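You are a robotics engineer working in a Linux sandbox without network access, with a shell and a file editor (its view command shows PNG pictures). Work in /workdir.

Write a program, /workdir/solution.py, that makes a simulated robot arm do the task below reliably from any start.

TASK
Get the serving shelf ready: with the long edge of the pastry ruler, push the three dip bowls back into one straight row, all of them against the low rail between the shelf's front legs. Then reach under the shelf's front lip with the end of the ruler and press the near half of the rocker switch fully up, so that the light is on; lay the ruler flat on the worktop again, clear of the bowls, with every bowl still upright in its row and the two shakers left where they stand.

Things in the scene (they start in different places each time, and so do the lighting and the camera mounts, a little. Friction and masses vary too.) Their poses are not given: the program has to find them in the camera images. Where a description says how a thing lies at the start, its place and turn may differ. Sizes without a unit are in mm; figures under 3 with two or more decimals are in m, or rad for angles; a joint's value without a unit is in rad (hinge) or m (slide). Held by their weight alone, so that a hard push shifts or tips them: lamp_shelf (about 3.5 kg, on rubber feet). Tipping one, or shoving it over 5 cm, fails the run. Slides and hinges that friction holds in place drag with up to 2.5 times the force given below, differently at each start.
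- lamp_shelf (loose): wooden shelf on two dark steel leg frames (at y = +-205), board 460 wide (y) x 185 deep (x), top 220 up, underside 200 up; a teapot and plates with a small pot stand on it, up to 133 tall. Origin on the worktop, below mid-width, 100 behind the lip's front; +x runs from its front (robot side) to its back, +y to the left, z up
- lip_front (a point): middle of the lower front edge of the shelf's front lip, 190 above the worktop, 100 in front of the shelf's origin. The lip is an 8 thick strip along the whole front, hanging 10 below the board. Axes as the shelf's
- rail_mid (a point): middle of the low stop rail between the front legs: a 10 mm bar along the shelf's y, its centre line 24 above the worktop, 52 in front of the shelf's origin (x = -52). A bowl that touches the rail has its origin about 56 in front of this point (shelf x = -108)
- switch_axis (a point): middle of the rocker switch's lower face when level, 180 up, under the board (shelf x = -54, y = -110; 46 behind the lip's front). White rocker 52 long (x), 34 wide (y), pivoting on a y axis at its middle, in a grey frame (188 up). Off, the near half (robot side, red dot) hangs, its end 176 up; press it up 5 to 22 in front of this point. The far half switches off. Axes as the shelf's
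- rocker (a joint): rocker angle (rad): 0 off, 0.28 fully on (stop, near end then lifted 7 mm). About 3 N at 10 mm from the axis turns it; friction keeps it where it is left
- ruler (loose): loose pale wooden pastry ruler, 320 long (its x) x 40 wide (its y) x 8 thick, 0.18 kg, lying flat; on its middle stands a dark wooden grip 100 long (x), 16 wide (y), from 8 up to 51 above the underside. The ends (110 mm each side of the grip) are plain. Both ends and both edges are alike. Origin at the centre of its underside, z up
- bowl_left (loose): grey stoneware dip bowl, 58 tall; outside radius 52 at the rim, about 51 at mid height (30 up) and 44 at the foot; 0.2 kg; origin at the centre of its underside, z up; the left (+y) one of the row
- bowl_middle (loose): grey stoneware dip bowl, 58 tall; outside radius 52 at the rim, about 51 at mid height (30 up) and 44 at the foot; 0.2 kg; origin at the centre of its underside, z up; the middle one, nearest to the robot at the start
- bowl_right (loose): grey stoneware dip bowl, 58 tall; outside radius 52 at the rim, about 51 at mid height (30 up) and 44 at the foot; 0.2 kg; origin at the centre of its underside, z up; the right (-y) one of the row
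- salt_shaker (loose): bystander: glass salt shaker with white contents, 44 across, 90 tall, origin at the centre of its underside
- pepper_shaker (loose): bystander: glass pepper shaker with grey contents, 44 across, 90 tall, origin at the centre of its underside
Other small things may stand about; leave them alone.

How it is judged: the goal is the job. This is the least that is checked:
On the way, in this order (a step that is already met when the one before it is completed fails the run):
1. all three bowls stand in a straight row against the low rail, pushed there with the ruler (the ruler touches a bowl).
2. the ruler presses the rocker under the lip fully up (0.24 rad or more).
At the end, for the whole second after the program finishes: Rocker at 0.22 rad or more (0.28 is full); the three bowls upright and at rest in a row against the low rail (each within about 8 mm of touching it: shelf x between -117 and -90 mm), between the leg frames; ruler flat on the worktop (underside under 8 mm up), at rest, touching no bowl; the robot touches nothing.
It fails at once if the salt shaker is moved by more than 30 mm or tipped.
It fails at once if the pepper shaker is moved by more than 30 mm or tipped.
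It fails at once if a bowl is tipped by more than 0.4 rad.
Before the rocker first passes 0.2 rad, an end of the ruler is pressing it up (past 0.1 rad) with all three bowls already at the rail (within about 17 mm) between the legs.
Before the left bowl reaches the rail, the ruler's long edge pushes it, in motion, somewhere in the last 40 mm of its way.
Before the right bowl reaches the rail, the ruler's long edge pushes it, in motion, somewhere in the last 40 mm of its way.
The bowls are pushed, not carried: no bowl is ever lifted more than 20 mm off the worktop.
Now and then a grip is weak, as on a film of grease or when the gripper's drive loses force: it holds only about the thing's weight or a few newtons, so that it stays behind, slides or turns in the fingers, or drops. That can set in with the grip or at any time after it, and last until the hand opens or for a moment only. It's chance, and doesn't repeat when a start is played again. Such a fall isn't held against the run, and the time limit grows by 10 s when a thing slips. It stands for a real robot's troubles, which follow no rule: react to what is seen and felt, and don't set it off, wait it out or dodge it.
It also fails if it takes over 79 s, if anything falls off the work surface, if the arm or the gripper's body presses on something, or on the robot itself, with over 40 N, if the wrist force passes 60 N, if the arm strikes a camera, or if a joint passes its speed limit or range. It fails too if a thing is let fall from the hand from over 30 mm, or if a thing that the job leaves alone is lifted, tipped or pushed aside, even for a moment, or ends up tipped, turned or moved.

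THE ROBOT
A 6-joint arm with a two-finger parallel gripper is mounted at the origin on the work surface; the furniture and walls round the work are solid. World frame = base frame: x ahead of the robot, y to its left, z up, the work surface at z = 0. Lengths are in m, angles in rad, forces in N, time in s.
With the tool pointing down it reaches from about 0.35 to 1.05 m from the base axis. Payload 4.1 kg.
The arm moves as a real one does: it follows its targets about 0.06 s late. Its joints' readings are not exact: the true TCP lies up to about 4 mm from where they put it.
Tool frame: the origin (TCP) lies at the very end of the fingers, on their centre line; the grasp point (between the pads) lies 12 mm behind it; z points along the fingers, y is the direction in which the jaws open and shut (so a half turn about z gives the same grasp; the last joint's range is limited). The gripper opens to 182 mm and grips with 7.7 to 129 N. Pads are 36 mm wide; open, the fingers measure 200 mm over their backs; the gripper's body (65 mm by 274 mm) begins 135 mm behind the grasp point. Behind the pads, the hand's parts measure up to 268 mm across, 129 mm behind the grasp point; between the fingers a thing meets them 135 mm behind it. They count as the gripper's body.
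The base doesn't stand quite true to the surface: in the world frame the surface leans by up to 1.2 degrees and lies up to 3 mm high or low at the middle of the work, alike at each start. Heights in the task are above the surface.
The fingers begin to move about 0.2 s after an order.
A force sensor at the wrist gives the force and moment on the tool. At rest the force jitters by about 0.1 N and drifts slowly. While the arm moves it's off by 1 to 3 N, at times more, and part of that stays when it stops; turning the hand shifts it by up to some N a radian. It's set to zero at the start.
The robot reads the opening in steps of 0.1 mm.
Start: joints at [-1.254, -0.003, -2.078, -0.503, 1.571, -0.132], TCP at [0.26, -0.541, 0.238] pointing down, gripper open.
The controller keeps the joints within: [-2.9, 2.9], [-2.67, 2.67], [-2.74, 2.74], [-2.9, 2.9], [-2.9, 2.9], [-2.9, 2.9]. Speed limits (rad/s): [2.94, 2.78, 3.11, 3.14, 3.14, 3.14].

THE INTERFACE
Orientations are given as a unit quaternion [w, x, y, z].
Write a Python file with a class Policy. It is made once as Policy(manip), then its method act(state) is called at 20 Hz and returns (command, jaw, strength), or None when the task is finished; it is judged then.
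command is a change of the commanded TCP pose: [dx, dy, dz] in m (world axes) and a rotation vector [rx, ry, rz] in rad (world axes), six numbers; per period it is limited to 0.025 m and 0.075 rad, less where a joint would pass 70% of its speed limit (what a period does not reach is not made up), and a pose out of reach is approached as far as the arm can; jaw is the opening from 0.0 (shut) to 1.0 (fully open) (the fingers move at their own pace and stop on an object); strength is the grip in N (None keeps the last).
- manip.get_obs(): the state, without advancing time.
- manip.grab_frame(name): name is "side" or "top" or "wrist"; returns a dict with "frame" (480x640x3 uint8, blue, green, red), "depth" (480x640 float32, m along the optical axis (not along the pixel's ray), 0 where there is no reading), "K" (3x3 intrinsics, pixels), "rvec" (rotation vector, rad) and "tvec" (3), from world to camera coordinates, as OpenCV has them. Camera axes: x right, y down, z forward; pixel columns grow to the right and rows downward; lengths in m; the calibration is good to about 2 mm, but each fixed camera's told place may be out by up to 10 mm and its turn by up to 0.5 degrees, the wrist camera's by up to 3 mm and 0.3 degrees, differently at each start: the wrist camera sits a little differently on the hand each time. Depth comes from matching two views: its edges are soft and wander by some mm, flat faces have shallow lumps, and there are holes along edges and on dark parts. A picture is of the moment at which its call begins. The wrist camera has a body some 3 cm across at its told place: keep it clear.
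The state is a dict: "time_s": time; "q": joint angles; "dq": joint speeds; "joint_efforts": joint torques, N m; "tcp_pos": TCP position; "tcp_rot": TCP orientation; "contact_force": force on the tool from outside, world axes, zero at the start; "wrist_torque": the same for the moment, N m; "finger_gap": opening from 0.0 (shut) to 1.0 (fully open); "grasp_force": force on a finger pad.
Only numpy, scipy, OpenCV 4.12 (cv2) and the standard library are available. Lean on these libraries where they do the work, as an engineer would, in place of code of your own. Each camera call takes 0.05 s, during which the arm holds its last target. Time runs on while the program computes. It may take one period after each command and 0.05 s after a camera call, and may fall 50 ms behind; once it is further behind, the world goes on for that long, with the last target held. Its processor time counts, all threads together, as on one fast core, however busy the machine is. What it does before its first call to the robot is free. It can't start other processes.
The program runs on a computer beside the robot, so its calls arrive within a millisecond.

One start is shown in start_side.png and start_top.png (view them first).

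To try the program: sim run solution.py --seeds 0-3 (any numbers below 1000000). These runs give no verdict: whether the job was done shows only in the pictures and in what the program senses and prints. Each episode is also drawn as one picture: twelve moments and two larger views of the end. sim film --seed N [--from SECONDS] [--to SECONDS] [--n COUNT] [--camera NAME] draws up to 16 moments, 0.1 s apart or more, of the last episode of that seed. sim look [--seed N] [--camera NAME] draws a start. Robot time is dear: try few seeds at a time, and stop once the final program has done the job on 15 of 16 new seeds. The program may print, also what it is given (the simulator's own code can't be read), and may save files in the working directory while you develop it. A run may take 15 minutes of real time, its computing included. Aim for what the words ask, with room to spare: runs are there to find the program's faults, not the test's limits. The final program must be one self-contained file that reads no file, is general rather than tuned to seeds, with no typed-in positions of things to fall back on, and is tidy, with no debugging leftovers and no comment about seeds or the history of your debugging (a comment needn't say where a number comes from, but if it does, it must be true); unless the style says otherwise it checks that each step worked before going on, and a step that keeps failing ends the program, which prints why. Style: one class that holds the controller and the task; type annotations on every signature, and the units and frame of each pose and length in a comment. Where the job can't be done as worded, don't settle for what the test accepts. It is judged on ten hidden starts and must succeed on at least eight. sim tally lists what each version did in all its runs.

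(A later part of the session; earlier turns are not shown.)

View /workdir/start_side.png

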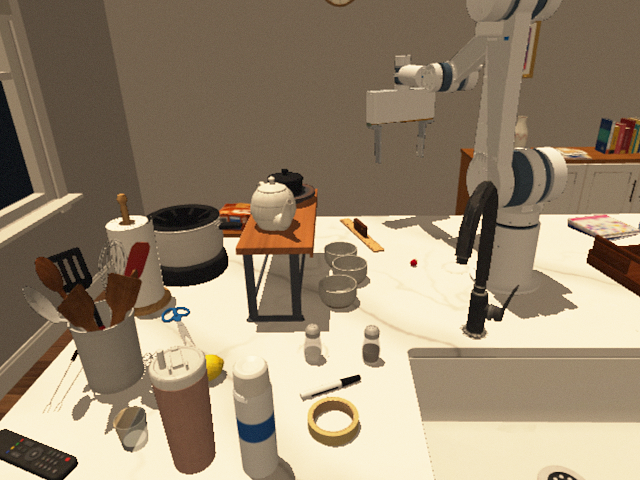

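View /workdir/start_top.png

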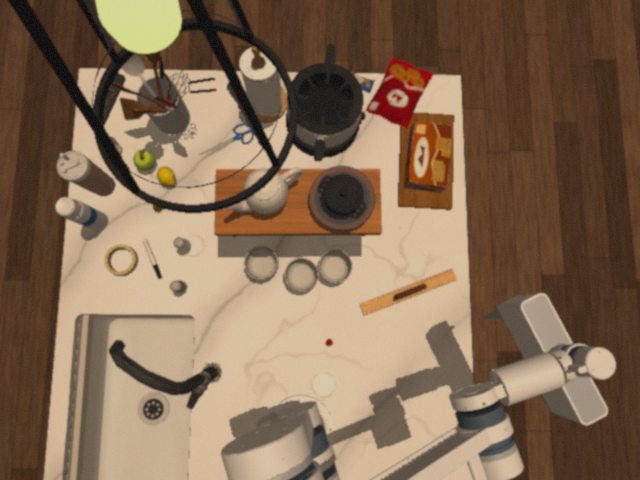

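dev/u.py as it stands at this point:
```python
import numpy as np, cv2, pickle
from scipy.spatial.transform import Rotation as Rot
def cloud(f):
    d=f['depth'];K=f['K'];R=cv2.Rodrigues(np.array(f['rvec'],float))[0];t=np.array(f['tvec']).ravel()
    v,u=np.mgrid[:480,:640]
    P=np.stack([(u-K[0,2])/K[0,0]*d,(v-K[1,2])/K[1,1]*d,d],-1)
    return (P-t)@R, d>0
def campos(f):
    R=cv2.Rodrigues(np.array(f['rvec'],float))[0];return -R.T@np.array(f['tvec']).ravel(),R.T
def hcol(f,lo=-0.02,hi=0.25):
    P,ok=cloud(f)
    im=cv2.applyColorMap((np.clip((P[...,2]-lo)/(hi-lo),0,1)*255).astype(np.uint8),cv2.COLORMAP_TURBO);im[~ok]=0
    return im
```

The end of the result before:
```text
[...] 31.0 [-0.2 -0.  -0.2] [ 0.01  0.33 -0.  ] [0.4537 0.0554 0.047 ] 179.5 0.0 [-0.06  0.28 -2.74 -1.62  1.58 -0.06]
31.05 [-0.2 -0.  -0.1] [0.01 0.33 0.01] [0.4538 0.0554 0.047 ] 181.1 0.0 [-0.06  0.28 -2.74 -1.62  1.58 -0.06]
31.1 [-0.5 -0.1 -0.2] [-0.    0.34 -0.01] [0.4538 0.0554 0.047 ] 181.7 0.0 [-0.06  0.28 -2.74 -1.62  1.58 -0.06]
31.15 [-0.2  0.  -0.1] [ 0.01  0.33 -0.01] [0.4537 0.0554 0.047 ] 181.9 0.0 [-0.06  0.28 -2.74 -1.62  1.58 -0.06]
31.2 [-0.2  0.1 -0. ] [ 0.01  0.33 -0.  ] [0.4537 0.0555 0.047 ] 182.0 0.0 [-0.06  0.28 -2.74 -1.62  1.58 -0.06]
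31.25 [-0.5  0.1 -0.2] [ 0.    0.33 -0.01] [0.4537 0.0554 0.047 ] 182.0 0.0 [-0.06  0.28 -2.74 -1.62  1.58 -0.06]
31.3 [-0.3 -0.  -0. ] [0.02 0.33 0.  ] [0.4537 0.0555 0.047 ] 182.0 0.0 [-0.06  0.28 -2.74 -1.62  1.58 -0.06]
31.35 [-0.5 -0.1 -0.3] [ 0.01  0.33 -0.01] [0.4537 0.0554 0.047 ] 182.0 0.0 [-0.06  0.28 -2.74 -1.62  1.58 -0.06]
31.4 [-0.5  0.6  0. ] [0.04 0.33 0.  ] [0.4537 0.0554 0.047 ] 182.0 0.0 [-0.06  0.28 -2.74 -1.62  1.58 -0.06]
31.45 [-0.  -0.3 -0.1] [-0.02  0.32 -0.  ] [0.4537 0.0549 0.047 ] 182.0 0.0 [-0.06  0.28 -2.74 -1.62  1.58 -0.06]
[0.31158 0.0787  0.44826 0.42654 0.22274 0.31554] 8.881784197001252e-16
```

```bash
cd /workdir/dev; cat > p.py <<'E'
from u import *
L,F=pickle.load(open('ex.pkl','rb'))
def plane(P,ok):
    Q=P[ok&(abs(P[...,2])<0.025)][::7];A=np.c_[Q[:,:2],np.ones(len(Q))];k=np.ones(len(Q),bool)
    for th in(0.01,0.005,0.003,0.002,.002):
        c=np.linalg.lstsq(A[k],Q[k,2],rcond=None)[0];k=abs(A@c-Q[:,2])<th
    return c,np.std((A@c-Q[:,2])[k])
ims=[]
for k in F:
    f=F[k]['wrist'];P,ok=cloud(f);c,s=plane(P,ok);print(k,c.round(4),round(s,4),'z@.5,0',round(c@[.5,0,1],4))
    h=P[...,2]-P[...,0]*c[0]-P[...,1]*c[1]-c[2]
    im=cv2.blur(f['frame'],(3,3)).astype(np.float32)+4;w=np.log(im[...,2]/im[...,0]);w0=np.median(w[ok&(abs(h)<.003)])
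    if k in('shelf','r1','r7'):ims.append(cv2.applyColorMap((np.clip((w-w0+.2)/1.2,0,1)*255).astype(np.uint8),cv2.COLORMAP_TURBO))
    if k in('shelf','shelf2','r7','r8'):
        for lo,hi in((.190,.195),(.195,.2),(.2,.205),(.205,.21),(.21,.215),(.215,.218)):
            m=ok&(h>lo)&(h<hi)&(w-w0>.3)&(P[...,0]>.6)&(P[...,0]<.65);Q=P[m]
            if len(Q)>10:print('  ',lo,len(Q),np.median(Q[:,0]+.032*(Q[:,1]-.1)).round(4),np.polyfit(Q[:,1]-.1,Q[:,0],1).round(4))
        m=ok&(h>.217)&(h<.226)&(P[...,0]>.64)&(P[...,0]<.66);print('   top',np.median(h[m]) if m.any() else 0)
    if k in('shelf','shelf2'):
        cp,Rc=campos(f);K=f['K'];pts=[]
        im=f['frame'].astype(np.float32)+4;w=np.log(im[...,2]/im[...,0])
        for u in range(70,570,5):
            v=np.nonzero((w[:170,u]-w0>.4))[0].max()+.5
            r=Rc@[(u-K[0,2])/K[0,0],(v-K[1,2])/K[1,1],1];t=(.19+c@[.62,.1,1]-cp[2])/r[2]
            for _ in range(3):p=cp+t*r;t=(.19+c@[p[0],p[1],1]-cp[2])/r[2]
            pts.append(p)
        pts=np.array(pts);print('   colour',np.polyfit(pts[:,1]-.1,pts[:,0],1))
for i in (1,4,5):
    f=pickle.load(open(f'f0_{i}.pkl','rb'))['top'];P,ok=cloud(f)
    im=cv2.blur(f['frame'],(3,3)).astype(np.float32)+4;w=np.log(im[...,2]/im[...,0]);w0=np.median(w[ok&(abs(P[...,2])<.015)])
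    ims.append(cv2.applyColorMap((np.clip((w-w0+.2)/1.2,0,1)*255).astype(np.uint8),cv2.COLORMAP_TURBO))
cv2.imwrite('a.png',np.vstack([np.hstack(ims[:3]),np.hstack(ims[3:])]))
E
python3 p.py
```

View /workdir/dev/a.png

```text
shelf [ 0.0074 -0.0006  0.0028] 0.0009 z@.5,0 0.0065
   0.19 164 0.6232 [-0.0238  0.6234]
   0.195 339 0.6222 [-0.0185  0.6225]
   0.2 732 0.6216 [-0.021   0.6217]
   0.205 944 0.6215 [-0.0213  0.6218]
   0.21 1016 0.6216 [-0.0202  0.622 ]
   0.215 1143 0.6225 [-0.0173  0.6238]
   top 0.21985044307077725
   colour [-0.02288329  0.62311725]
shelf2 [ 0.0073 -0.0006  0.0023] 0.0008 z@.5,0 0.006
   0.19 381 0.6238 [-0.0224  0.6234]
   0.195 977 0.6227 [-0.0221  0.6224]
   0.2 1635 0.6223 [-0.022   0.6222]
   0.205 1715 0.6222 [-0.022   0.6222]
   0.21 1848 0.6222 [-0.0223  0.6221]
   0.215 1900 0.6227 [-0.0176  0.6233]
   top 0.21986327540855027
   colour [-0.02250927  0.62335941]
r1 [ 0.0073 -0.0059  0.0034] 0.0008 z@.5,0 0.0071
r2 [ 0.0072 -0.006   0.0029] 0.0007 z@.5,0 0.0065
r3 [ 0.0071 -0.0062  0.0025] 0.0007 z@.5,0 0.006
r4 [ 0.0071 -0.006   0.0035] 0.0008 z@.5,0 0.007
r5 [ 0.0072 -0.0005  0.0021] 0.0008 z@.5,0 0.0057
r6 [ 0.0392  0.0001 -0.0131] 0.0012 z@.5,0 0.0065
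r7 [ 0.0061 -0.0058  0.0037] 0.0008 z@.5,0 0.0067
   0.19 643 0.623 [-0.0214  0.6232]
   0.195 367 0.6228 [-0.0116  0.6224]
   top 0
r8 [ 0.0121 -0.0029  0.0003] 0.0008 z@.5,0 0.0063
   0.19 788 0.62 [-0.0206  0.6217]
   0.195 2176 0.6195 [-0.0211  0.621 ]
   0.2 2296 0.6194 [-0.0221  0.6208]
   0.205 300 0.6196 [-0.0157  0.6212]
   top 0
```

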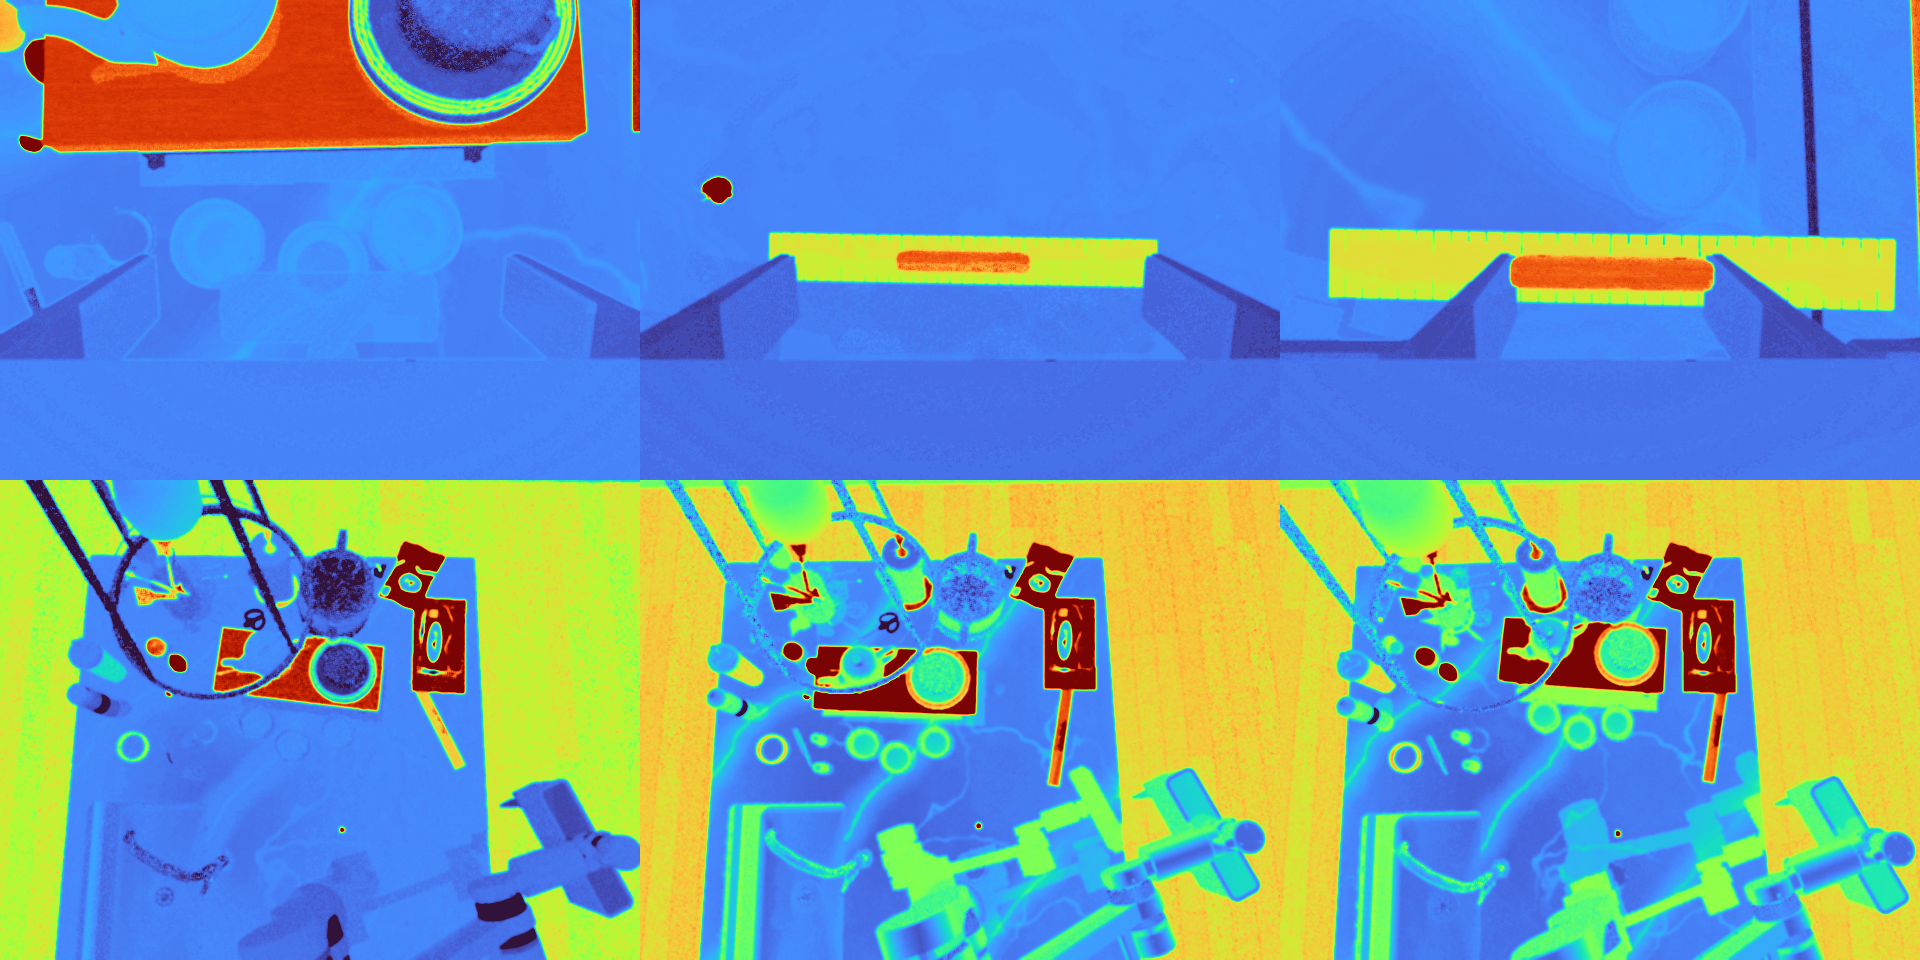

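```bash
cd /workdir; cat > solution.py <<'E'
"""Line up three bowls with a pastry ruler, switch the shelf light on with it and lay it down.

The ruler's grip is held end to end: the long side of the hand then runs along the shelf while the
bowls are pushed, and the two pads, far apart, carry the moment of pressing with the ruler's end.

Lengths are in m, angles in rad, forces in N, times in s. A pose is a 4x4 matrix. Frames:
  world  the robot's base
  table  the world, levelled on the measured worktop (z is the height above it)
  shelf  on the worktop under the shelf's middle, x to its back, y to the left
  ruler  the centre of the ruler's underside, x along it, z up
  tool   the TCP, z along the fingers, y along the jaws' travel, x to the wrist camera's side
"""
from collections import Counter
from typing import Any, Callable, Generator, Optional, Sequence

import cv2
import numpy as np
from scipy.optimize import least_squares
from scipy.spatial import cKDTree
from scipy.spatial.transform import Rotation

Array = np.ndarray
View = dict[str, Array]
Command = tuple[Array, float, float]
Motion = Generator[Command, None, Any]

# Arm (m): the shoulder's height, the hand's offset from the arm's plane, and the links.
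SHOULDER_HEIGHT, ARM_OFFSET = 0.3116, 0.0787
WRIST_LINK, TOOL_LINK = 0.2227, 0.3155
MIN_SPAN = 0.195           # m, shoulder to wrist; the elbow meets its stop at 0.176
PERIOD = 0.05              # s
JAW_STROKE = 0.182         # m
JAW_CLEAR, JAW_SHUT = 0.140, 0.085   # m, openings ordered round the grip and on it
GRIP_FORCE, SOFT_GRIP = 110.0, 20.0  # N
BUMP_FORCE = 14.0          # N, a change of force that stops a move through free space

# Ruler (m, ruler frame): its two boxes, each as centre and half sizes.
PLATE = (np.array([0.0, 0.0, 0.004]), np.array([0.160, 0.020, 0.004]))
GRIP = (np.array([0.0, 0.0, 0.0295]), np.array([0.050, 0.008, 0.0215]))
GRASP_HEIGHT = 0.018       # m, ruler z of the TCP in a grasp
SIDE_ROLL = 1.3            # rad, roll of a ruler that lies on its side

# Shelf and bowls (m, shelf frame).
BOARD_TOP, BOARD_WIDTH = 0.220, 0.460
LIP_X = -0.100
ROW_X, ROW_TOLERANCE = -0.108, 0.005
ROW_HALF_WIDTH = 0.150     # largest |y| of a bowl that is between the legs
RIM_RADIUS, RIM_HEIGHT = 0.050, 0.058
WALL_RADIUS = 0.050        # of a bowl, where the ruler meets it
PRESS_X, PRESS_Y = -0.069, -0.110
ROCKER_OFF_Z, ROCKER_ON_Z = 0.176, 0.182

# Paths (m; x in the shelf frame, heights of the ruler's underside above the worktop).
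LANE_X = -0.285            # from here no turn of the ruler or the hand reaches the shelf
CARRY_HEIGHT, PUSH_HEIGHT = 0.110, 0.016
PUSH_LEAN = 0.12           # rad, keeps the wrist camera back from the shelf
PRESS_PITCH = 0.10         # rad, raises the ruler's end so that only its tip meets the rocker

MAX_FAILURES = 4           # of one step


class Policy:
    """Task and controller: generators that yield one command per control period."""

    def __init__(self, manip: Any) -> None:
        cv2.setNumThreads(1)
        self.manip = manip
        self.state: dict[str, Any] = {}
        self.table = np.eye(4)                 # table pose in the world frame
        self.target = np.eye(4)                # commanded tool pose, world frame
        self.opening = JAW_STROKE              # m, commanded
        self.strength = GRIP_FORCE             # N, commanded
        self.shelf: Optional[Array] = None     # shelf pose, table frame
        self.bowls = np.zeros((0, 3))          # bowl origins, m, table frame
        self.clutter = np.zeros((0, 3))        # points of the things left alone, m, table frame
        self.ruler = np.eye(4)                 # last known ruler pose, table frame
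        self.held: Optional[Array] = None      # ruler pose in the tool frame while it is held
        self.grip_trusted = False
        self.light_on = False
        self.finished = False
        self.script = self._run()

    def act(self, state: dict[str, Any]) -> Optional[Command]:
        self.state = state
        return next(self.script, None)

    # ------------------------------------------------------------------ task

    def _run(self) -> Motion:
        """Do whichever step is due until the job is seen done or one step keeps failing."""
        self.target = self._measured_world_pose()
        failures: Counter[str] = Counter()
        while not self.finished:
            step = self._due_step()
            name = step.__name__.strip("_").replace("_", " ")
            try:
                yield from step()
            except RuntimeError as trouble:
                failures[name] += 1
                self._say(f"{name} failed: {trouble}")
                if failures[name] >= MAX_FAILURES:
                    self._say(f"giving up: {name} failed {MAX_FAILURES} times")
                    return
        self._say("done: bowls in a row, light on, ruler laid down")

    def _due_step(self) -> Callable[[], Motion]:
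        if self.shelf is None:
            return self._survey
        if self.held is None:
            return self._check_result if self.light_on and self._row_made() else self._pick_ruler
        if self.grip_trusted and not self._row_made():
            return self._push_bowls
        if self.grip_trusted and not self.light_on:
            return self._press_switch
        return self._lay_ruler_down

    def _survey(self) -> Motion:
        """Find everything from above, then measure worktop, shelf and bowls from the wrist."""
        top = self._look("top", level=True)
        ruler = self.table @ self._find_ruler(top)              # world frame
        rough_shelf = self._find_board(top)                     # table frame
        viewpoint = rough_shelf @ self._hand_pose([-0.21, 0.0, 0.39], lean=0.28)
        halfway = (self._tool()[:3, 3] + viewpoint[:3, 3]) / 2  # m, table frame
        halfway[2] = viewpoint[2, 3]
        yield from self._move(self._hand_pose(halfway, heading=self._heading(self._tool()) / 2),
                              viewpoint)
        yield from self._settle()
        view = self._look("wrist", level=True)
        shelf = self._align_with_lip(view, self._find_board(view))
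        self.bowls = self._find_bowls(view, shelf)
        self.ruler = np.linalg.inv(self.table) @ ruler
        self.clutter = self._find_clutter(top)
        self.shelf = shelf

    def _pick_ruler(self) -> Motion:
        """Grasp the ruler's grip end to end, lift it and measure how it sits in the hand."""
        yield from self._locate_ruler()
        grasp = self._grasp_pose(self.ruler)                    # tool pose, table frame
        self.opening = JAW_CLEAR
        yield from self._move(self._raised(grasp, 0.055))
        yield from self._move(grasp, speed=0.08, limit=8.0)
        self.opening, self.strength = JAW_SHUT, SOFT_GRIP
        yield from self._wait(0.6)
        if self._gap() < 2 * GRIP[1][0] - 0.006:
            yield from self._let_go()
            raise RuntimeError("the fingers closed on nothing")
        self.held = np.linalg.inv(self._tool()) @ self.ruler
        yield from self._move(self._raised(grasp, 0.012), speed=0.06)
        self.strength = GRIP_FORCE
        yield from self._wait(0.3)
        self._inspect_grip(tolerance=np.inf)
        if not self._sits_square():
            raise RuntimeError("the ruler sits askew in the hand")
        self.grip_trusted = True

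    def _push_bowls(self) -> Motion:
        """Sweep the bowls to the rail with the long edge, stop on the rail's force, and look."""
        bowls = self._local(self.shelf, self.bowls)             # m, shelf frame
        middle = (bowls[:, 1].min() + bowls[:, 1].max()) / 2
        standoff = WALL_RADIUS + PLATE[1][1]                    # m, bowl origin to ruler origin

        def at(x: float, height: float, lean: float = 0.0) -> Array:
            """Tool pose (table frame) for the ruler at shelf x, parallel to the rail."""
            ruler = self._pose([x, middle, height], [np.pi / 2, 0.0, -lean])
            return self._holding(self.shelf @ ruler)

        start_x = bowls[:, 0].min() - standoff - 0.016
        yield from self._carry(self._raised(at(start_x, PUSH_HEIGHT), CARRY_HEIGHT - PUSH_HEIGHT))
        self._inspect_grip()
        yield from self._move(at(start_x, PUSH_HEIGHT), speed=0.12, limit=8.0)
        yield from self._settle()
        rest = self._force()
        stop_x = ROW_X - standoff
        try:
            yield from self._move(at(max(start_x, stop_x - 0.008), PUSH_HEIGHT, PUSH_LEAN),
                                  speed=0.06, limit=18.0)
            yield from self._creep(self.shelf[:3, 0], 0.016, 0.005, rest, self._rail_force(rest))
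        finally:
            if self.held is not None:
                yield from self._move(at(stop_x - 0.035, PUSH_HEIGHT + 0.004, PUSH_LEAN),
                                      speed=0.10, limit=np.inf, watch_grip=False)
        yield from self._move(at(stop_x - 0.045, CARRY_HEIGHT, PUSH_LEAN))
        yield from self._settle()
        view = self._look("wrist")
        self.bowls = self._find_bowls(view, self.shelf)
        self._inspect_grip(view)
        if not self._row_made():
            raise RuntimeError("not every bowl stands at the rail")

    def _rail_force(self, rest: Array) -> float:
        """Force (N) that tells the rail from the sliding friction that is felt now."""
        return float(np.clip((rest - self._force()) @ self.shelf[:3, 0], 2.0, 10.0)) + 5.0

    def _press_switch(self) -> Motion:
        """Slide the ruler's end under the lip and raise it until the rocker meets its stop."""

        def at(x: float, height: float) -> Array:
            """Tool pose (table frame) for the top edge of the ruler's tip at shelf x and z."""
            tip = self._pose([x, PRESS_Y, height], [0.0, -PRESS_PITCH, 0.0])
            ruler = tip @ self._pose([-PLATE[1][0], 0.0, -2 * PLATE[1][2]])
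            return self._holding(self.shelf @ ruler)

        outside_x, entry_z = LANE_X + PLATE[1][0], ROCKER_OFF_Z - 0.016
        yield from self._carry(at(outside_x, entry_z))
        self._inspect_grip()
        try:
            yield from self._move(at(PRESS_X, entry_z), speed=0.10, limit=6.0)
            yield from self._settle()
            dark = self._look("wrist")
            self._inspect_grip(dark)
            self.shelf = self._align_with_lip(dark, self.shelf, turn=False)
            yield from self._move(at(PRESS_X, ROCKER_OFF_Z - 0.005), speed=0.04, limit=6.0)
            yield from self._settle()
            stopped = yield from self._creep(np.array([0.0, 0.0, 1.0]), 0.016, 0.003,
                                             self._force(), 10.0)
        finally:
            yield from self._move(at(PRESS_X, entry_z), speed=0.06, limit=np.inf, watch_grip=False)
            yield from self._settle()
            lit = self._look("wrist")
            yield from self._move(at(outside_x, entry_z), speed=0.12, watch_grip=False)
        self._inspect_grip(lit)
        if not stopped:
            raise RuntimeError("the rocker's stop was not felt")
        self.light_on = True

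    def _lay_ruler_down(self) -> Motion:
        """Lower the ruler on a free spot until the worktop is felt, and let go."""
        self.grip_trusted = False
        yield from self._settle()
        self._inspect_grip(tolerance=np.inf)
        spot = self._free_spot()                                # ruler pose, table frame
        yield from self._carry(self._raised(self._setting_pose(spot), CARRY_HEIGHT))
        self._inspect_grip(tolerance=np.inf)
        yield from self._move(self._raised(self._setting_pose(spot), 0.007), speed=0.15, limit=8.0)
        yield from self._settle()
        landed = yield from self._creep(np.array([0.0, 0.0, -1.0]), 0.016, 0.008,
                                        self._force(), 2.5)
        if not landed:
            raise RuntimeError("the worktop was not felt")
        yield from self._let_go()

    def _check_result(self) -> Motion:
        """See that the ruler lies flat and clear of the bowls and that the row still stands."""
        yield from self._locate_ruler()
        gap = self._ruler_distance(self._local(self.ruler, self.bowls)).min() - RIM_RADIUS
        flat = self.ruler[2, 2] > np.cos(0.05) and abs(self.ruler[2, 3]) < 0.005
        if not (flat and gap > 0.015):
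            yield from self._pick_ruler()
            raise RuntimeError("the ruler did not lie flat and clear")
        yield from self._look_at_bowls()
        if not self._row_made():
            raise RuntimeError("the row has been disturbed")
        self.finished = True

    def _row_made(self) -> bool:
        bowls = self._local(self.shelf, self.bowls)             # m, shelf frame
        return bool(np.all(bowls[:, 0] > ROW_X - ROW_TOLERANCE)
                    and np.all(np.abs(bowls[:, 1]) < ROW_HALF_WIDTH))

    def _say(self, text: str) -> None:
        print(f"{self.state['time_s']:5.1f} s  {text}")

    # ------------------------------------------------------------------ handling the ruler

    def _locate_ruler(self) -> Motion:
        """Measure the loose ruler's pose from the wrist, above its last known place."""
        yield from self._rise(0.17)
        self.opening = JAW_STROKE
        for height in (0.17, 0.38):                             # m, of the TCP
            position = np.r_[self.ruler[:2, 3], height]
            above = self._hand_pose(position, heading=self._grasp_heading(self.ruler))
            if self._tool()[2, 3] > 0.3:
                yield from self._move(self._raised(above, max(0.0, 0.27 - height)), above)
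            else:
                yield from self._move(above)
            yield from self._settle()
            try:
                self.ruler = self._find_ruler(self._look("wrist"))
                return
            except RuntimeError as trouble:
                self._say(f"looking further: {trouble}")
        self.ruler = self._find_ruler(self._look("top"))
        raise RuntimeError("the ruler was not where it was expected")

    def _look_at_bowls(self) -> Motion:
        yield from self._move(self.shelf @ self._hand_pose([-0.21, 0.0, 0.22], lean=PUSH_LEAN))
        yield from self._settle()
        self.bowls = self._find_bowls(self._look("wrist"), self.shelf)

    def _grasp_heading(self, ruler: Array) -> float:
        """The one of the two hand headings (rad, table frame) that the last joint allows."""
        return (self._heading(ruler) + np.pi + 0.3) % np.pi - np.pi / 2 - 0.3

    def _grasp_pose(self, ruler: Array) -> Array:
        """Tool pose that grasps a ruler at the given pose (both in the table frame)."""
        upright = self._hand_pose([0.0, 0.0, 0.0], heading=self._grasp_heading(ruler))
        along = ruler[:3, 0] * np.sign(ruler[:3, 0] @ upright[:3, 1])
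        roll = np.arctan2(-ruler[:3, 2] @ upright[:3, 0], ruler[2, 2])
        grasp = self._hand_pose([0.0, 0.0, 0.0], heading=self._heading(upright),
                                lean=float(np.clip(roll, -0.3, 0.3)), pitch=-np.arcsin(along[2]))
        centre = self._apply(ruler, GRIP[0])                    # m, table frame
        grasp[:3, 3] = centre + (GRIP[0][2] - GRASP_HEIGHT) * grasp[:3, 2]
        if abs(roll) > 0.6:
            grasp[:3, 3] = self._apply(ruler, np.array([0.0, 0.0, 0.037])) + 0.008 * grasp[:3, 2]
            grasp[2, 3] = max(grasp[2, 3], 0.009)
        return self._within_reach(grasp)

    def _holding(self, ruler: Array) -> Array:
        """Tool pose that puts the held ruler at the given pose (both in the table frame)."""
        if self.held is None:
            raise RuntimeError("the ruler is gone from the hand")
        return self._within_reach(ruler @ np.linalg.inv(self.held))

    def _setting_pose(self, spot: Array) -> Array:
        """Tool pose (table frame) that rests the ruler on a spot, as flat as the hand allows."""
        tool = spot @ np.linalg.inv(self.held)
        lean = np.arcsin(tool[2, 0])
        tool = self._within_reach(tool @ self._pose([0, 0, 0], [0, np.clip(lean, -0.4, 0.4) - lean, 0]))
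        signs = np.array(np.meshgrid([-1, 1], [-1, 1], [-1, 1])).reshape(3, -1).T
        corners = np.vstack([centre + signs * half for centre, half in (PLATE, GRIP)])
        return self._raised(tool, -self._apply(tool @ self.held, corners)[:, 2].min())

    def _sits_square(self) -> bool:
        """Whether the held ruler is close enough to the intended grasp to work with."""
        grip = self._apply(self.held, GRIP[0])                  # m, tool frame
        return bool(self.held[2, 2] < -np.cos(0.22) and self.held[1, 0] < -np.cos(0.08)
                    and abs(grip[0]) < 0.008 and grip[2] < -0.003)

    def _inspect_grip(self, view: Optional[View] = None, tolerance: float = 0.004) -> None:
        """Measure the ruler in the hand; fail if it is gone or moved by over tolerance (m)."""
        self._feel_grip()
        view = self._look("wrist") if view is None else view
        try:
            seen = self._fit_ruler(view["points"][view["wood"]], view["tool"] @ self.held)[0]
        except RuntimeError:
            seen = None
        held = None if seen is None else np.linalg.inv(view["tool"]) @ seen
        if held is None or np.linalg.norm(self._apply(held, GRIP[0])) > 0.04:
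            self._forget_grip()
            raise RuntimeError("the ruler is not seen in the hand")
        if held[1, 0] > 0:
            held = held @ self._pose([0, 0, 0], [np.pi, 0, 0])
        marks = np.array([[-0.16, 0.0, 0.0], [0.16, 0.0, 0.0], [0.0, 0.0, 0.051]])  # m, ruler frame
        shift = np.linalg.norm(self._apply(held, marks) - self._apply(self.held, marks), axis=1).max()
        self.held = held
        if shift > tolerance:
            self.grip_trusted = False
            raise RuntimeError(f"the ruler slipped by {1000 * shift:.0f} mm")

    def _feel_grip(self) -> None:
        """Fail if the fingers have lost the ruler or their force on it."""
        if self._gap() < 2 * GRIP[1][0] - 0.006:
            self._forget_grip()
            raise RuntimeError("the ruler dropped")
        if self.grip_trusted and self.state["grasp_force"] < 0.5 * self.strength:
            self.grip_trusted = False
            raise RuntimeError("the grip lost its force")

    def _forget_grip(self) -> None:
        self.ruler = self._tool() @ self.held
        self.held, self.grip_trusted = None, False

    def _let_go(self) -> Motion:
        if self.held is not None:
            self._forget_grip()
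        self.opening = JAW_CLEAR
        yield from self._wait(0.5)

    def _carry(self, goal: Array) -> Motion:
        """Take the ruler to a tool pose (table frame): up, back to the lane, then along it."""
        now = self._commanded()
        lifted = self._raised(now, max(0.0, CARRY_HEIGHT - (now @ self.held)[2, 3]))
        route = [lifted]
        start, end = self._local(self.shelf, np.array([lifted[:3, 3], goal[:3, 3]]))
        if np.linalg.norm((end - start)[:2]) > 0.06 or self._turn(now, goal) > 0.3:
            for pose, x in ((lifted, start[0]), (goal, end[0])):
                route.append(pose.copy())
                route[-1][:3, 3] -= max(0.0, x - LANE_X) * self.shelf[:3, 0]
        yield from self._move(lifted)
        yield from self._move(*route[1:], goal)
        yield from self._settle()

    def _free_spot(self) -> Array:
        """Nearest ruler pose (table frame) parallel to the shelf with room round it."""
        obstacles = cKDTree(self.clutter[:, :2])
        axis = np.linspace([-0.15, 0.0, 0.0], [0.15, 0.0, 0.0], 16)  # m, ruler frame
        spots = [self.shelf @ self._pose([x, y, 0.0], [np.pi / 2, 0.0, 0.0])
                 for x in np.arange(-0.24, -0.37, -0.015) for y in np.arange(-0.40, 0.11, 0.02)]
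        here = self._tool()[:2, 3]
        for spot in sorted(spots, key=lambda pose: np.linalg.norm(pose[:2, 3] - here)):
            line = self._apply(spot, axis)[:, :2]
            to_bowls = np.linalg.norm(line[:, None] - self.bowls[:, :2], axis=2).min()
            upright = self._hand_pose(spot[:3, 3] + [0.0, 0.0, GRASP_HEIGHT])
            if (to_bowls > RIM_RADIUS + 0.065 and self._span(upright) > MIN_SPAN
                    and obstacles.query(line)[0].min() > 0.055):
                return spot
        raise RuntimeError("there is no free spot for the ruler")

    # ------------------------------------------------------------------ controller

    def _move(self, *route: Array, speed: float = 0.30, limit: float = BUMP_FORCE,
              watch_grip: bool = True) -> Motion:
        """Pass through tool poses (table frame) at up to speed (m/s); stop at a force limit (N)."""
        poses = [self._commanded(), *route]
        lengths = [max(np.linalg.norm(b[:3, 3] - a[:3, 3]), 0.23 * self._turn(a, b), 1e-6)
                   for a, b in zip(poses, poses[1:])]           # m, a turn counts as an arc
        marks = np.r_[0.0, np.cumsum(lengths)]
        if marks[-1] < 1e-4:
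            return
        ramp = np.hanning(9)[1:-1]
        steps = int(np.ceil(marks[-1] / (speed * PERIOD)))
        path = np.linspace(0.0, marks[-1], steps + 1)
        path = np.pad(path, len(ramp) - 1, mode="edge")
        start = Rotation.from_matrix(poses[0][:3, :3])
        turns = (start.inv() * Rotation.from_matrix([pose[:3, :3] for pose in poses])).as_rotvec()
        knots = np.c_[[pose[:3, 3] for pose in poses], turns]
        samples = np.stack([np.convolve(np.interp(path, marks, column), ramp / ramp.sum(), "valid")
                            for column in knots.T], axis=1)
        rest = self._force()
        for sample in samples[1:]:
            pose = self._pose(sample[:3])
            pose[:3, :3] = (start * Rotation.from_rotvec(sample[3:])).as_matrix()
            yield self._command(pose)
            if watch_grip and self.held is not None:
                self._feel_grip()
            push = self._force() - rest
            if np.linalg.norm(push) > limit:
                eased = self._tool()
                eased[:3, 3] += 0.003 * push / np.linalg.norm(push)
                yield self._command(eased)
                yield from self._settle()
                raise RuntimeError(f"an unexpected contact of {np.linalg.norm(push):.0f} N")

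    def _creep(self, direction: Array, travel: float, speed: float, rest: Array,
               force: float) -> Motion:
        """Advance along a direction (table frame) by up to travel (m) at speed (m/s).

        Returns whether the opposing force, counted from the reading rest, reached force (N).
        """
        for _ in range(int(travel / (speed * PERIOD))):
            pose = self._commanded()
            pose[:3, 3] += speed * PERIOD * direction
            yield self._command(pose)
            self._feel_grip()
            if (rest - self._force()) @ direction > force:
                return True
        return False

    def _rise(self, height: float) -> Motion:
        """Open the hand and go straight up until the TCP is at least height (m) up."""
        if self._gap() < JAW_CLEAR - 0.01:
            yield from self._let_go()
        now = self._commanded()
        yield from self._move(self._raised(now, max(0.0, height - now[2, 3])))

    def _settle(self) -> Motion:
        """Let the arm catch up, and take over its pose if it could not follow."""
        yield from self._wait(0.2)
        reached = self._measured_world_pose()
        if (np.linalg.norm(reached[:3, 3] - self.target[:3, 3]) > 0.005
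                or self._turn(reached, self.target) > 0.02):
            self.target = reached

    def _wait(self, seconds: float) -> Motion:
        for _ in range(round(seconds / PERIOD)):
            yield self._command(self._commanded())

    def _command(self, pose: Array) -> Command:
        """The command that takes the target to a tool pose (table frame)."""
        old, self.target = self.target, self.table @ pose
        turn = Rotation.from_matrix(self.target[:3, :3] @ old[:3, :3].T).as_rotvec()
        change = np.r_[self.target[:3, 3] - old[:3, 3], turn]   # m and rad, world axes
        return change, self.opening / JAW_STROKE, self.strength

    def _span(self, tool: Array) -> float:
        """Distance (m) from shoulder to wrist for a tool pose (table frame)."""
        tool = self.table @ tool
        hub = tool[:3, 3] - TOOL_LINK * tool[:3, 2]             # m, world frame
        bearing = np.arctan2(hub[1], hub[0]) - np.arcsin(ARM_OFFSET / np.hypot(hub[0], hub[1]))
        across = np.array([-np.sin(bearing), np.cos(bearing), 0.0])
        link = np.cross(tool[:3, 2], across)
        wrist = hub - WRIST_LINK * link / np.linalg.norm(link) - ARM_OFFSET * across
        return float(np.linalg.norm(wrist - [0.0, 0.0, SHOULDER_HEIGHT]))

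    def _within_reach(self, tool: Array) -> Array:
        """A tool pose (table frame), leaned about the TCP just enough to spare the elbow's stop."""
        outward = np.r_[tool[:2, 3], 0.0] / np.linalg.norm(tool[:2, 3])
        x_out, y_out = outward @ tool[:3, 0], outward @ tool[:3, 1]
        axis = [0, -np.sign(x_out), 0] if abs(x_out) > 0.5 else [0, 0, np.sign(y_out)]
        for angle in np.arange(0.0, 0.6, 0.01):
            leaned = tool @ self._pose([0, 0, 0], angle * np.array(axis))
            if self._span(leaned) >= MIN_SPAN:
                return leaned
        raise RuntimeError("a pose lies too close to the robot's base")

    def _measured_world_pose(self) -> Array:
        pose = self._pose(self.state["tcp_pos"])
        pose[:3, :3] = Rotation.from_quat(self.state["tcp_rot"], scalar_first=True).as_matrix()
        return pose

    def _tool(self) -> Array:
        """Measured tool pose, table frame."""
        return np.linalg.inv(self.table) @ self._measured_world_pose()

    def _commanded(self) -> Array:
        """Commanded tool pose, table frame."""
        return np.linalg.inv(self.table) @ self.target

    def _force(self) -> Array:
        """Force on the tool, N, table axes."""
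        return self.state["contact_force"] @ self.table[:3, :3]

    def _gap(self) -> float:
        """Measured opening, m."""
        return self.state["finger_gap"] * JAW_STROKE

    # ------------------------------------------------------------------ vision

    def _look(self, camera: str, level: bool = False) -> View:
        """Take a picture, first levelling the table frame on it if asked to.

        The view holds its points (m, table frame), which of them have the colour of wood, and the
        tool pose (table frame) at that moment.
        """
        shot = self.manip.grab_frame(camera)
        stride = 2 if camera == "wrist" else 1
        depth, lens = cv2.medianBlur(shot["depth"], 3)[::stride, ::stride], shot["K"]
        valid = depth > 0
        rows, columns = np.nonzero(valid)
        rays = np.c_[stride * columns, stride * rows, np.ones(len(rows))] @ np.linalg.inv(lens).T
        turn = cv2.Rodrigues(np.asarray(shot["rvec"], float))[0]
        world = (rays * depth[valid][:, None] - np.ravel(shot["tvec"])) @ turn
        if level:
            self.table = self._fit_worktop(world)
        points = self._local(self.table, world)
        colours = cv2.blur(shot["frame"], (3, 3))[::stride, ::stride][valid] + np.float32(4.0)
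        warmth = np.log(colours[:, 2] / colours[:, 0])
        # The grey robot is the white reference: the worktop can be overexposed.
        if camera == "wrist":
            robot = depth[valid] < 0.16
        else:
            robot = (points[:, 2] > 0.25) & (points[:, 2] < 0.8) & (points[:, 0] < 0.35)
        wood = warmth > np.median(warmth[robot]) + 0.28
        return {"points": points, "wood": wood, "tool": self._tool(), "frame": shot["frame"]}

    def _fit_worktop(self, world: Array) -> Array:
        """Table pose (world frame) from the points (m, world frame) of a picture."""
        near = world[(np.abs(world[:, 2]) < 0.03) & (np.linalg.norm(world[:, :2], axis=1) < 0.9)][::5]
        if len(near) < 500:
            raise RuntimeError("the worktop is not seen")
        terms, inliers = np.c_[near[:, :2], np.ones(len(near))], np.ones(len(near), bool)
        for band in (0.010, 0.006, 0.004, 0.003, 0.003):        # m
            plane = np.linalg.lstsq(terms[inliers], near[inliers, 2], rcond=None)[0]
            inliers = np.abs(terms @ plane - near[:, 2]) < band
        return self._pose([0.0, 0.0, plane[2]], [0.0, -plane[0], plane[1]])

    def _find_board(self, view: View) -> Array:
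        """Shelf pose (table frame) from the outline of its board."""
        points = view["points"]
        board = points[view["wood"] & (np.abs(points[:, 2] - BOARD_TOP) < 0.008)]
        if len(board) < 500:
            raise RuntimeError("the shelf is not seen")
        grid, cells, _ = self._raster(board, 0.005)
        labels = cv2.connectedComponents(cv2.dilate(grid.astype(np.uint8), np.ones((11, 11))))[1]
        board = board[labels[cells] == np.bincount(labels[cells]).argmax()]
        angle = np.radians(cv2.minAreaRect(board[:, :2].astype(np.float32))[2])
        frame = self._pose([0, 0, 0], [(angle + np.pi / 4) % (np.pi / 2) - np.pi / 4, 0, 0])
        low, high = np.percentile(self._local(frame, board), [0.1, 99.9], axis=0)
        if abs(high[1] - low[1] - BOARD_WIDTH) > 0.06:
            raise RuntimeError("the shelf's board is not seen whole")
        return frame @ self._pose([low[0] - LIP_X, (low[1] + high[1]) / 2, 0.0])

    def _align_with_lip(self, view: View, shelf: Array, turn: bool = True) -> Array:
        """Shelf pose (table frame) corrected in x, and in heading if turn, by the lip's face."""
        points = self._local(shelf, view["points"][view["wood"]])   # m, shelf frame
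        face = points[(np.abs(points[:, 0] - LIP_X) < 0.015) & (np.abs(points[:, 1]) < 0.21)
                      & (points[:, 2] > 0.196) & (points[:, 2] < 0.212)]
        if len(face) < 50:
            raise RuntimeError("the shelf's lip is not seen")
        if not turn:
            return shelf @ self._pose([np.median(face[:, 0]) - LIP_X, 0.0, 0.0])
        slope, x = least_squares(lambda line: np.polyval(line, face[:, 1]) - face[:, 0],
                                 [0.0, LIP_X], loss="soft_l1", f_scale=0.001).x
        return shelf @ self._pose([x, 0, 0], [-np.arctan(slope), 0, 0]) @ self._pose([-LIP_X, 0, 0])

    def _find_bowls(self, view: View, shelf: Array) -> Array:
        """Origins (m, table frame) of the three upright bowls, from their rims."""
        points = self._local(shelf, view["points"][~view["wood"]])  # m, shelf frame
        rims = points[(np.abs(points[:, 2] - RIM_HEIGHT) < 0.008) & (np.abs(points[:, 1]) < 0.26)
                      & (points[:, 0] > -0.38) & (points[:, 0] < -0.04)][:, :2]
        if len(rims) < 100:
            raise RuntimeError("no bowl is seen")
        cell = 0.003                                            # m
        grid, _, corner = self._raster(rims, cell)
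        radius = np.hypot(*np.mgrid[-20:21, -20:21]) * cell
        ring = (np.abs(radius - RIM_RADIUS) < cell).astype(np.float32)
        votes = cv2.filter2D(grid, -1, ring / ring.sum(), borderType=cv2.BORDER_CONSTANT)
        bowls = []
        for _ in range(3):
            _, score, _, peak = cv2.minMaxLoc(votes)
            if score < 0.2:
                raise RuntimeError(f"only {len(bowls)} upright bowls are seen")
            cv2.circle(votes, peak, round(0.09 / cell), 0.0, -1)
            guess = corner + cell * np.array(peak[::-1])
            rim = rims[np.abs(np.linalg.norm(rims - guess, axis=1) - RIM_RADIUS) < 0.007]
            fit = least_squares(lambda centre: np.linalg.norm(rim - centre, axis=1) - RIM_RADIUS,
                                guess, loss="soft_l1", f_scale=0.001)
            bowls.append([*fit.x, 0.0])
        return self._apply(shelf, np.array(bowls))

    def _find_ruler(self, view: View) -> Array:
        """Pose (table frame) of the loose ruler: a wooden strip with nothing wooden beside it."""
        points = view["points"][view["wood"]]
        points = points[(points[:, 2] > 0.003) & (points[:, 2] < 0.14)
                        & (np.linalg.norm(points[:, :2], axis=1) < 0.95)]
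        if len(points) < 100:
            raise RuntimeError("the ruler is not seen")
        cell = 0.006                                            # m
        grid, _, corner = self._raster(points, cell)
        xs, ys = np.mgrid[-30:31, -30:31] * cell
        best = (0.0, np.eye(4))
        for heading in np.arange(0.0, np.pi, np.pi / 45):
            along = np.abs(xs * np.cos(heading) + ys * np.sin(heading))
            across = np.abs(ys * np.cos(heading) - xs * np.sin(heading))
            strip = (along < PLATE[1][0]) & (across < PLATE[1][1])
            flanks = (along < PLATE[1][0]) & (along > 0.06) & (across > 0.03) & (across < 0.06)
            kernel = (strip.astype(np.float32) - flanks) / np.float32(strip.sum())
            _, score, _, peak = cv2.minMaxLoc(
                cv2.filter2D(grid, -1, kernel, borderType=cv2.BORDER_CONSTANT))
            if score > best[0]:
                best = (score, self._pose([*(corner + cell * np.array(peak[::-1])), 0], [heading, 0, 0]))
        local = self._local(best[1], points)                    # m, along and across the strip
        near = (np.abs(local[:, 0]) < 0.17) & (np.abs(local[:, 1]) < 0.06)
        ends = local[near & (np.abs(local[:, 0]) > 0.065) & (np.abs(local[:, 1]) < 0.025)]
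        if best[0] < 0.25 or len(ends) < 30:
            raise RuntimeError("the ruler is not seen")
        slope, height = least_squares(lambda line: np.polyval(line, ends[:, 0]) - ends[:, 2],
                                      [0.0, np.median(ends[:, 2])], loss="cauchy", f_scale=0.003).x
        fits = []
        for roll in (0.0, SIDE_ROLL, -SIDE_ROLL):
            guess = self._pose([0.0, 0.0, height - 0.008], [0.0, -np.arctan(slope), roll])
            try:
                fits.append(self._fit_ruler(points[near], best[1] @ guess))
            except RuntimeError:
                continue
            if fits[-1][1] > 0.85 * near.sum():
                break
        if not fits:
            raise RuntimeError("nothing seen has the ruler's shape")
        return max(fits, key=lambda fit: fit[1])[0]

    def _fit_ruler(self, wood: Array, guess: Array) -> tuple[Array, int]:
        """Ruler pose fitted to wooden points (m) near a guess, all in the table frame.

        Also returns how many points lie on the fitted ruler.
        """
        wood = wood[self._ruler_distance(self._local(guess, wood)) < 0.03]
        wood = wood[wood[:, 2] < (guess[2, 3] + 0.09)]
        if len(wood) < 100:
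            raise RuntimeError("too little of the ruler is seen")
        sample = self._local(guess, wood[::len(wood) // 1200 + 1])   # m, frame of the guess

        def misfit(change: Array) -> Array:
            return self._ruler_distance(self._local(self._pose(change[:3], change[3:]), sample))

        change = np.zeros(6)
        for scale in (0.004, 0.001):                            # m
            change = least_squares(misfit, change, loss="cauchy", f_scale=scale, max_nfev=15,
                                   x_scale=[1, 1, 1, 8, 8, 40], ftol=1e-4).x
        pose = guess @ self._pose(change[:3], change[3:])
        local = self._local(pose, wood)                         # m, ruler frame
        on_ruler = local[np.abs(self._ruler_distance(local)) < 0.003]
        if len(on_ruler) < 0.5 * len(wood) or np.ptp(on_ruler[:, 0]) < 0.2:
            raise RuntimeError("what is seen does not have the ruler's shape")
        return pose, len(on_ruler)

    def _find_clutter(self, view: View) -> Array:
        """Points (m, table frame) that are neither bare worktop, ruler, bowl nor robot."""
        points = view["points"]
        points = points[(np.abs(points[:, 2]) > 0.009) & (points[:, 2] < 0.18)
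                        & (np.linalg.norm(points[:, :2], axis=1) < 1.0)]
        grid, cells, _ = self._raster(points, 0.005)
        crowded = cv2.blur(grid, (3, 3))[cells] > 0.4
        to_bowls = np.linalg.norm(points[:, None, :2] - self.bowls[:, :2], axis=2).min(axis=1)
        to_ruler = self._ruler_distance(self._local(self.ruler, points))
        return points[crowded & (to_bowls > RIM_RADIUS + 0.035) & (to_ruler > 0.02)]

    # ------------------------------------------------------------------ geometry

    @staticmethod
    def _ruler_distance(points: Array) -> Array:
        """Signed distance (m) of points (m, ruler frame) from the ruler's surface."""
        distances = []
        for centre, half in (PLATE, GRIP):
            excess = np.abs(points - centre) - half
            distances.append(np.linalg.norm(np.maximum(excess, 0.0), axis=1)
                             + np.minimum(excess.max(axis=1), 0.0))
        return np.minimum(*distances)

    @staticmethod
    def _raster(points: Array, cell: float) -> tuple[Array, tuple[Array, Array], Array]:
        """Plan view of points (m): occupancy grid, each point's cell, and x, y (m) of cell 0, 0."""
        corner = points[:, :2].min(axis=0) - 0.06
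        rows, columns = np.round((points[:, :2] - corner) / cell).astype(int).T
        border = round(0.06 / cell)
        grid = np.zeros((rows.max() + border, columns.max() + border), np.float32)
        grid[rows, columns] = 1.0
        return grid, (rows, columns), corner

    @staticmethod
    def _pose(position: Sequence[float], angles: Sequence[float] = (0.0, 0.0, 0.0)) -> Array:
        """Pose from a position (m) and turns (rad) about z, the new y and the new x."""
        pose = np.eye(4)
        pose[:3, :3] = Rotation.from_euler("ZYX", angles).as_matrix()
        pose[:3, 3] = position
        return pose

    def _hand_pose(self, position: Sequence[float], heading: float = 0.0, lean: float = 0.0,
                   pitch: float = 0.0) -> Array:
        """Tool pose pointing down at a position (m); lean (rad) swings the tips along heading."""
        return self._pose(position, [heading, -lean, np.pi + pitch])

    @staticmethod
    def _raised(pose: Array, height: float) -> Array:
        """A pose (table frame) moved up by height (m)."""
        raised = pose.copy()
        raised[2, 3] += height
        return raised

    @staticmethod
    def _heading(pose: Array) -> float:
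        """Direction (rad) of a pose's x axis about the vertical."""
        return float(np.arctan2(pose[1, 0], pose[0, 0]))

    @staticmethod
    def _turn(first: Array, second: Array) -> float:
        """Angle (rad) between the orientations of two poses."""
        return float(Rotation.from_matrix(first[:3, :3].T @ second[:3, :3]).magnitude())

    @staticmethod
    def _apply(pose: Array, points: Array) -> Array:
        """Points (m) of a pose's own frame, in its parent frame."""
        return points @ pose[:3, :3].T + pose[:3, 3]

    @staticmethod
    def _local(pose: Array, points: Array) -> Array:
        """Points (m) of a pose's parent frame, in its own frame."""
        return (points - pose[:3, 3]) @ pose[:3, :3]
E
cat > dev/off.py <<'E'
import sys,time;sys.path.insert(0,'..')
from u import *
import solution as S
np.set_printoptions(precision=4,suppress=True,linewidth=200)
class M:
    def grab_frame(s,n): return s.d[n]
def pe(T): return np.r_[T[:3,3],Rot.from_matrix(T[:3,:3]).as_euler('ZYX')]
m=M();p=S.Policy(m)
def use(d): m.d=d;p.state=d['st']
if __name__=='__main__':
  for i in range(6):
    use(pickle.load(open(f'f0_{i}.pkl','rb')));t=time.time();v=p._look('top',True);t1=time.time();r=p._find_ruler(v);t2=time.time()
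    print(i,pe(r),pe(p._find_board(v)),round(t1-t,2),round(t2-t1,2), p._span(p._tool()))
  L,F=pickle.load(open('ex.pkl','rb'))
  use(F['shelf']);v=p._look('wrist',True);b=p._find_board(v);sh=p._align_with_lip(v,b);print(pe(b),pe(sh))
  for k in('shelf','shelf2','r5'):
    use(F[k]);t=time.time();v=p._look('wrist');print(k,p._local(sh,p._find_bowls(v,sh))[:,:2].ravel(),time.time()-t)
  for k in('r1','r2','r3'):
    use(F[k]);t=time.time();r=p._find_ruler(p._look('wrist'));print(k,pe(r),time.time()-t)
  print('grasp',pe(p._grasp_pose(r)))
  p.held=np.linalg.inv(p._tool())@r
  for k in('r3','r4','r5','r6','r7','r8'):
    use(F[k]);t=time.time();p._inspect_grip(tolerance=9);print(k,pe(p.held),time.time()-t,p._sits_square(),p._span(p._tool()),np.sqrt(.44826**2+.42654**2+2*.44826*.42654*np.cos(p.state['q'][2])))
  T=p._hand_pose([.4,0,.03],lean=.2);print(pe(p._within_reach(T)))
  T=p._hand_pose([.4,0,.03],heading=1.57);print(pe(p._within_reach(T)))
  T=p._hand_pose([.4,0,.03],heading=-1.57);print(pe(p._within_reach(T)))
E
cd dev; python3 off.py
```

```text
0 [ 0.3633 -0.2787 -0.0005  2.3691 -0.0002  0.0077] [0.7186 0.097  0.     0.0254 0.     0.    ] 0.06 0.13 0.4438565895510111
Traceback (most recent call last):
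  File "/workdir/dev/off.py", line 12, in <module>
    use(pickle.load(open(f'f0_{i}.pkl','rb')));t=time.time();v=p._look('top',True);t1=time.time();r=p._find_ruler(v);t2=time.time()
                                                                                                    ~~~~~~~~~~~~~^^^
  File "/workdir/dev/../solution.py", line 649, in _find_ruler
    raise RuntimeError("nothing seen has the ruler's shape")
RuntimeError: nothing seen has the ruler's shape
```

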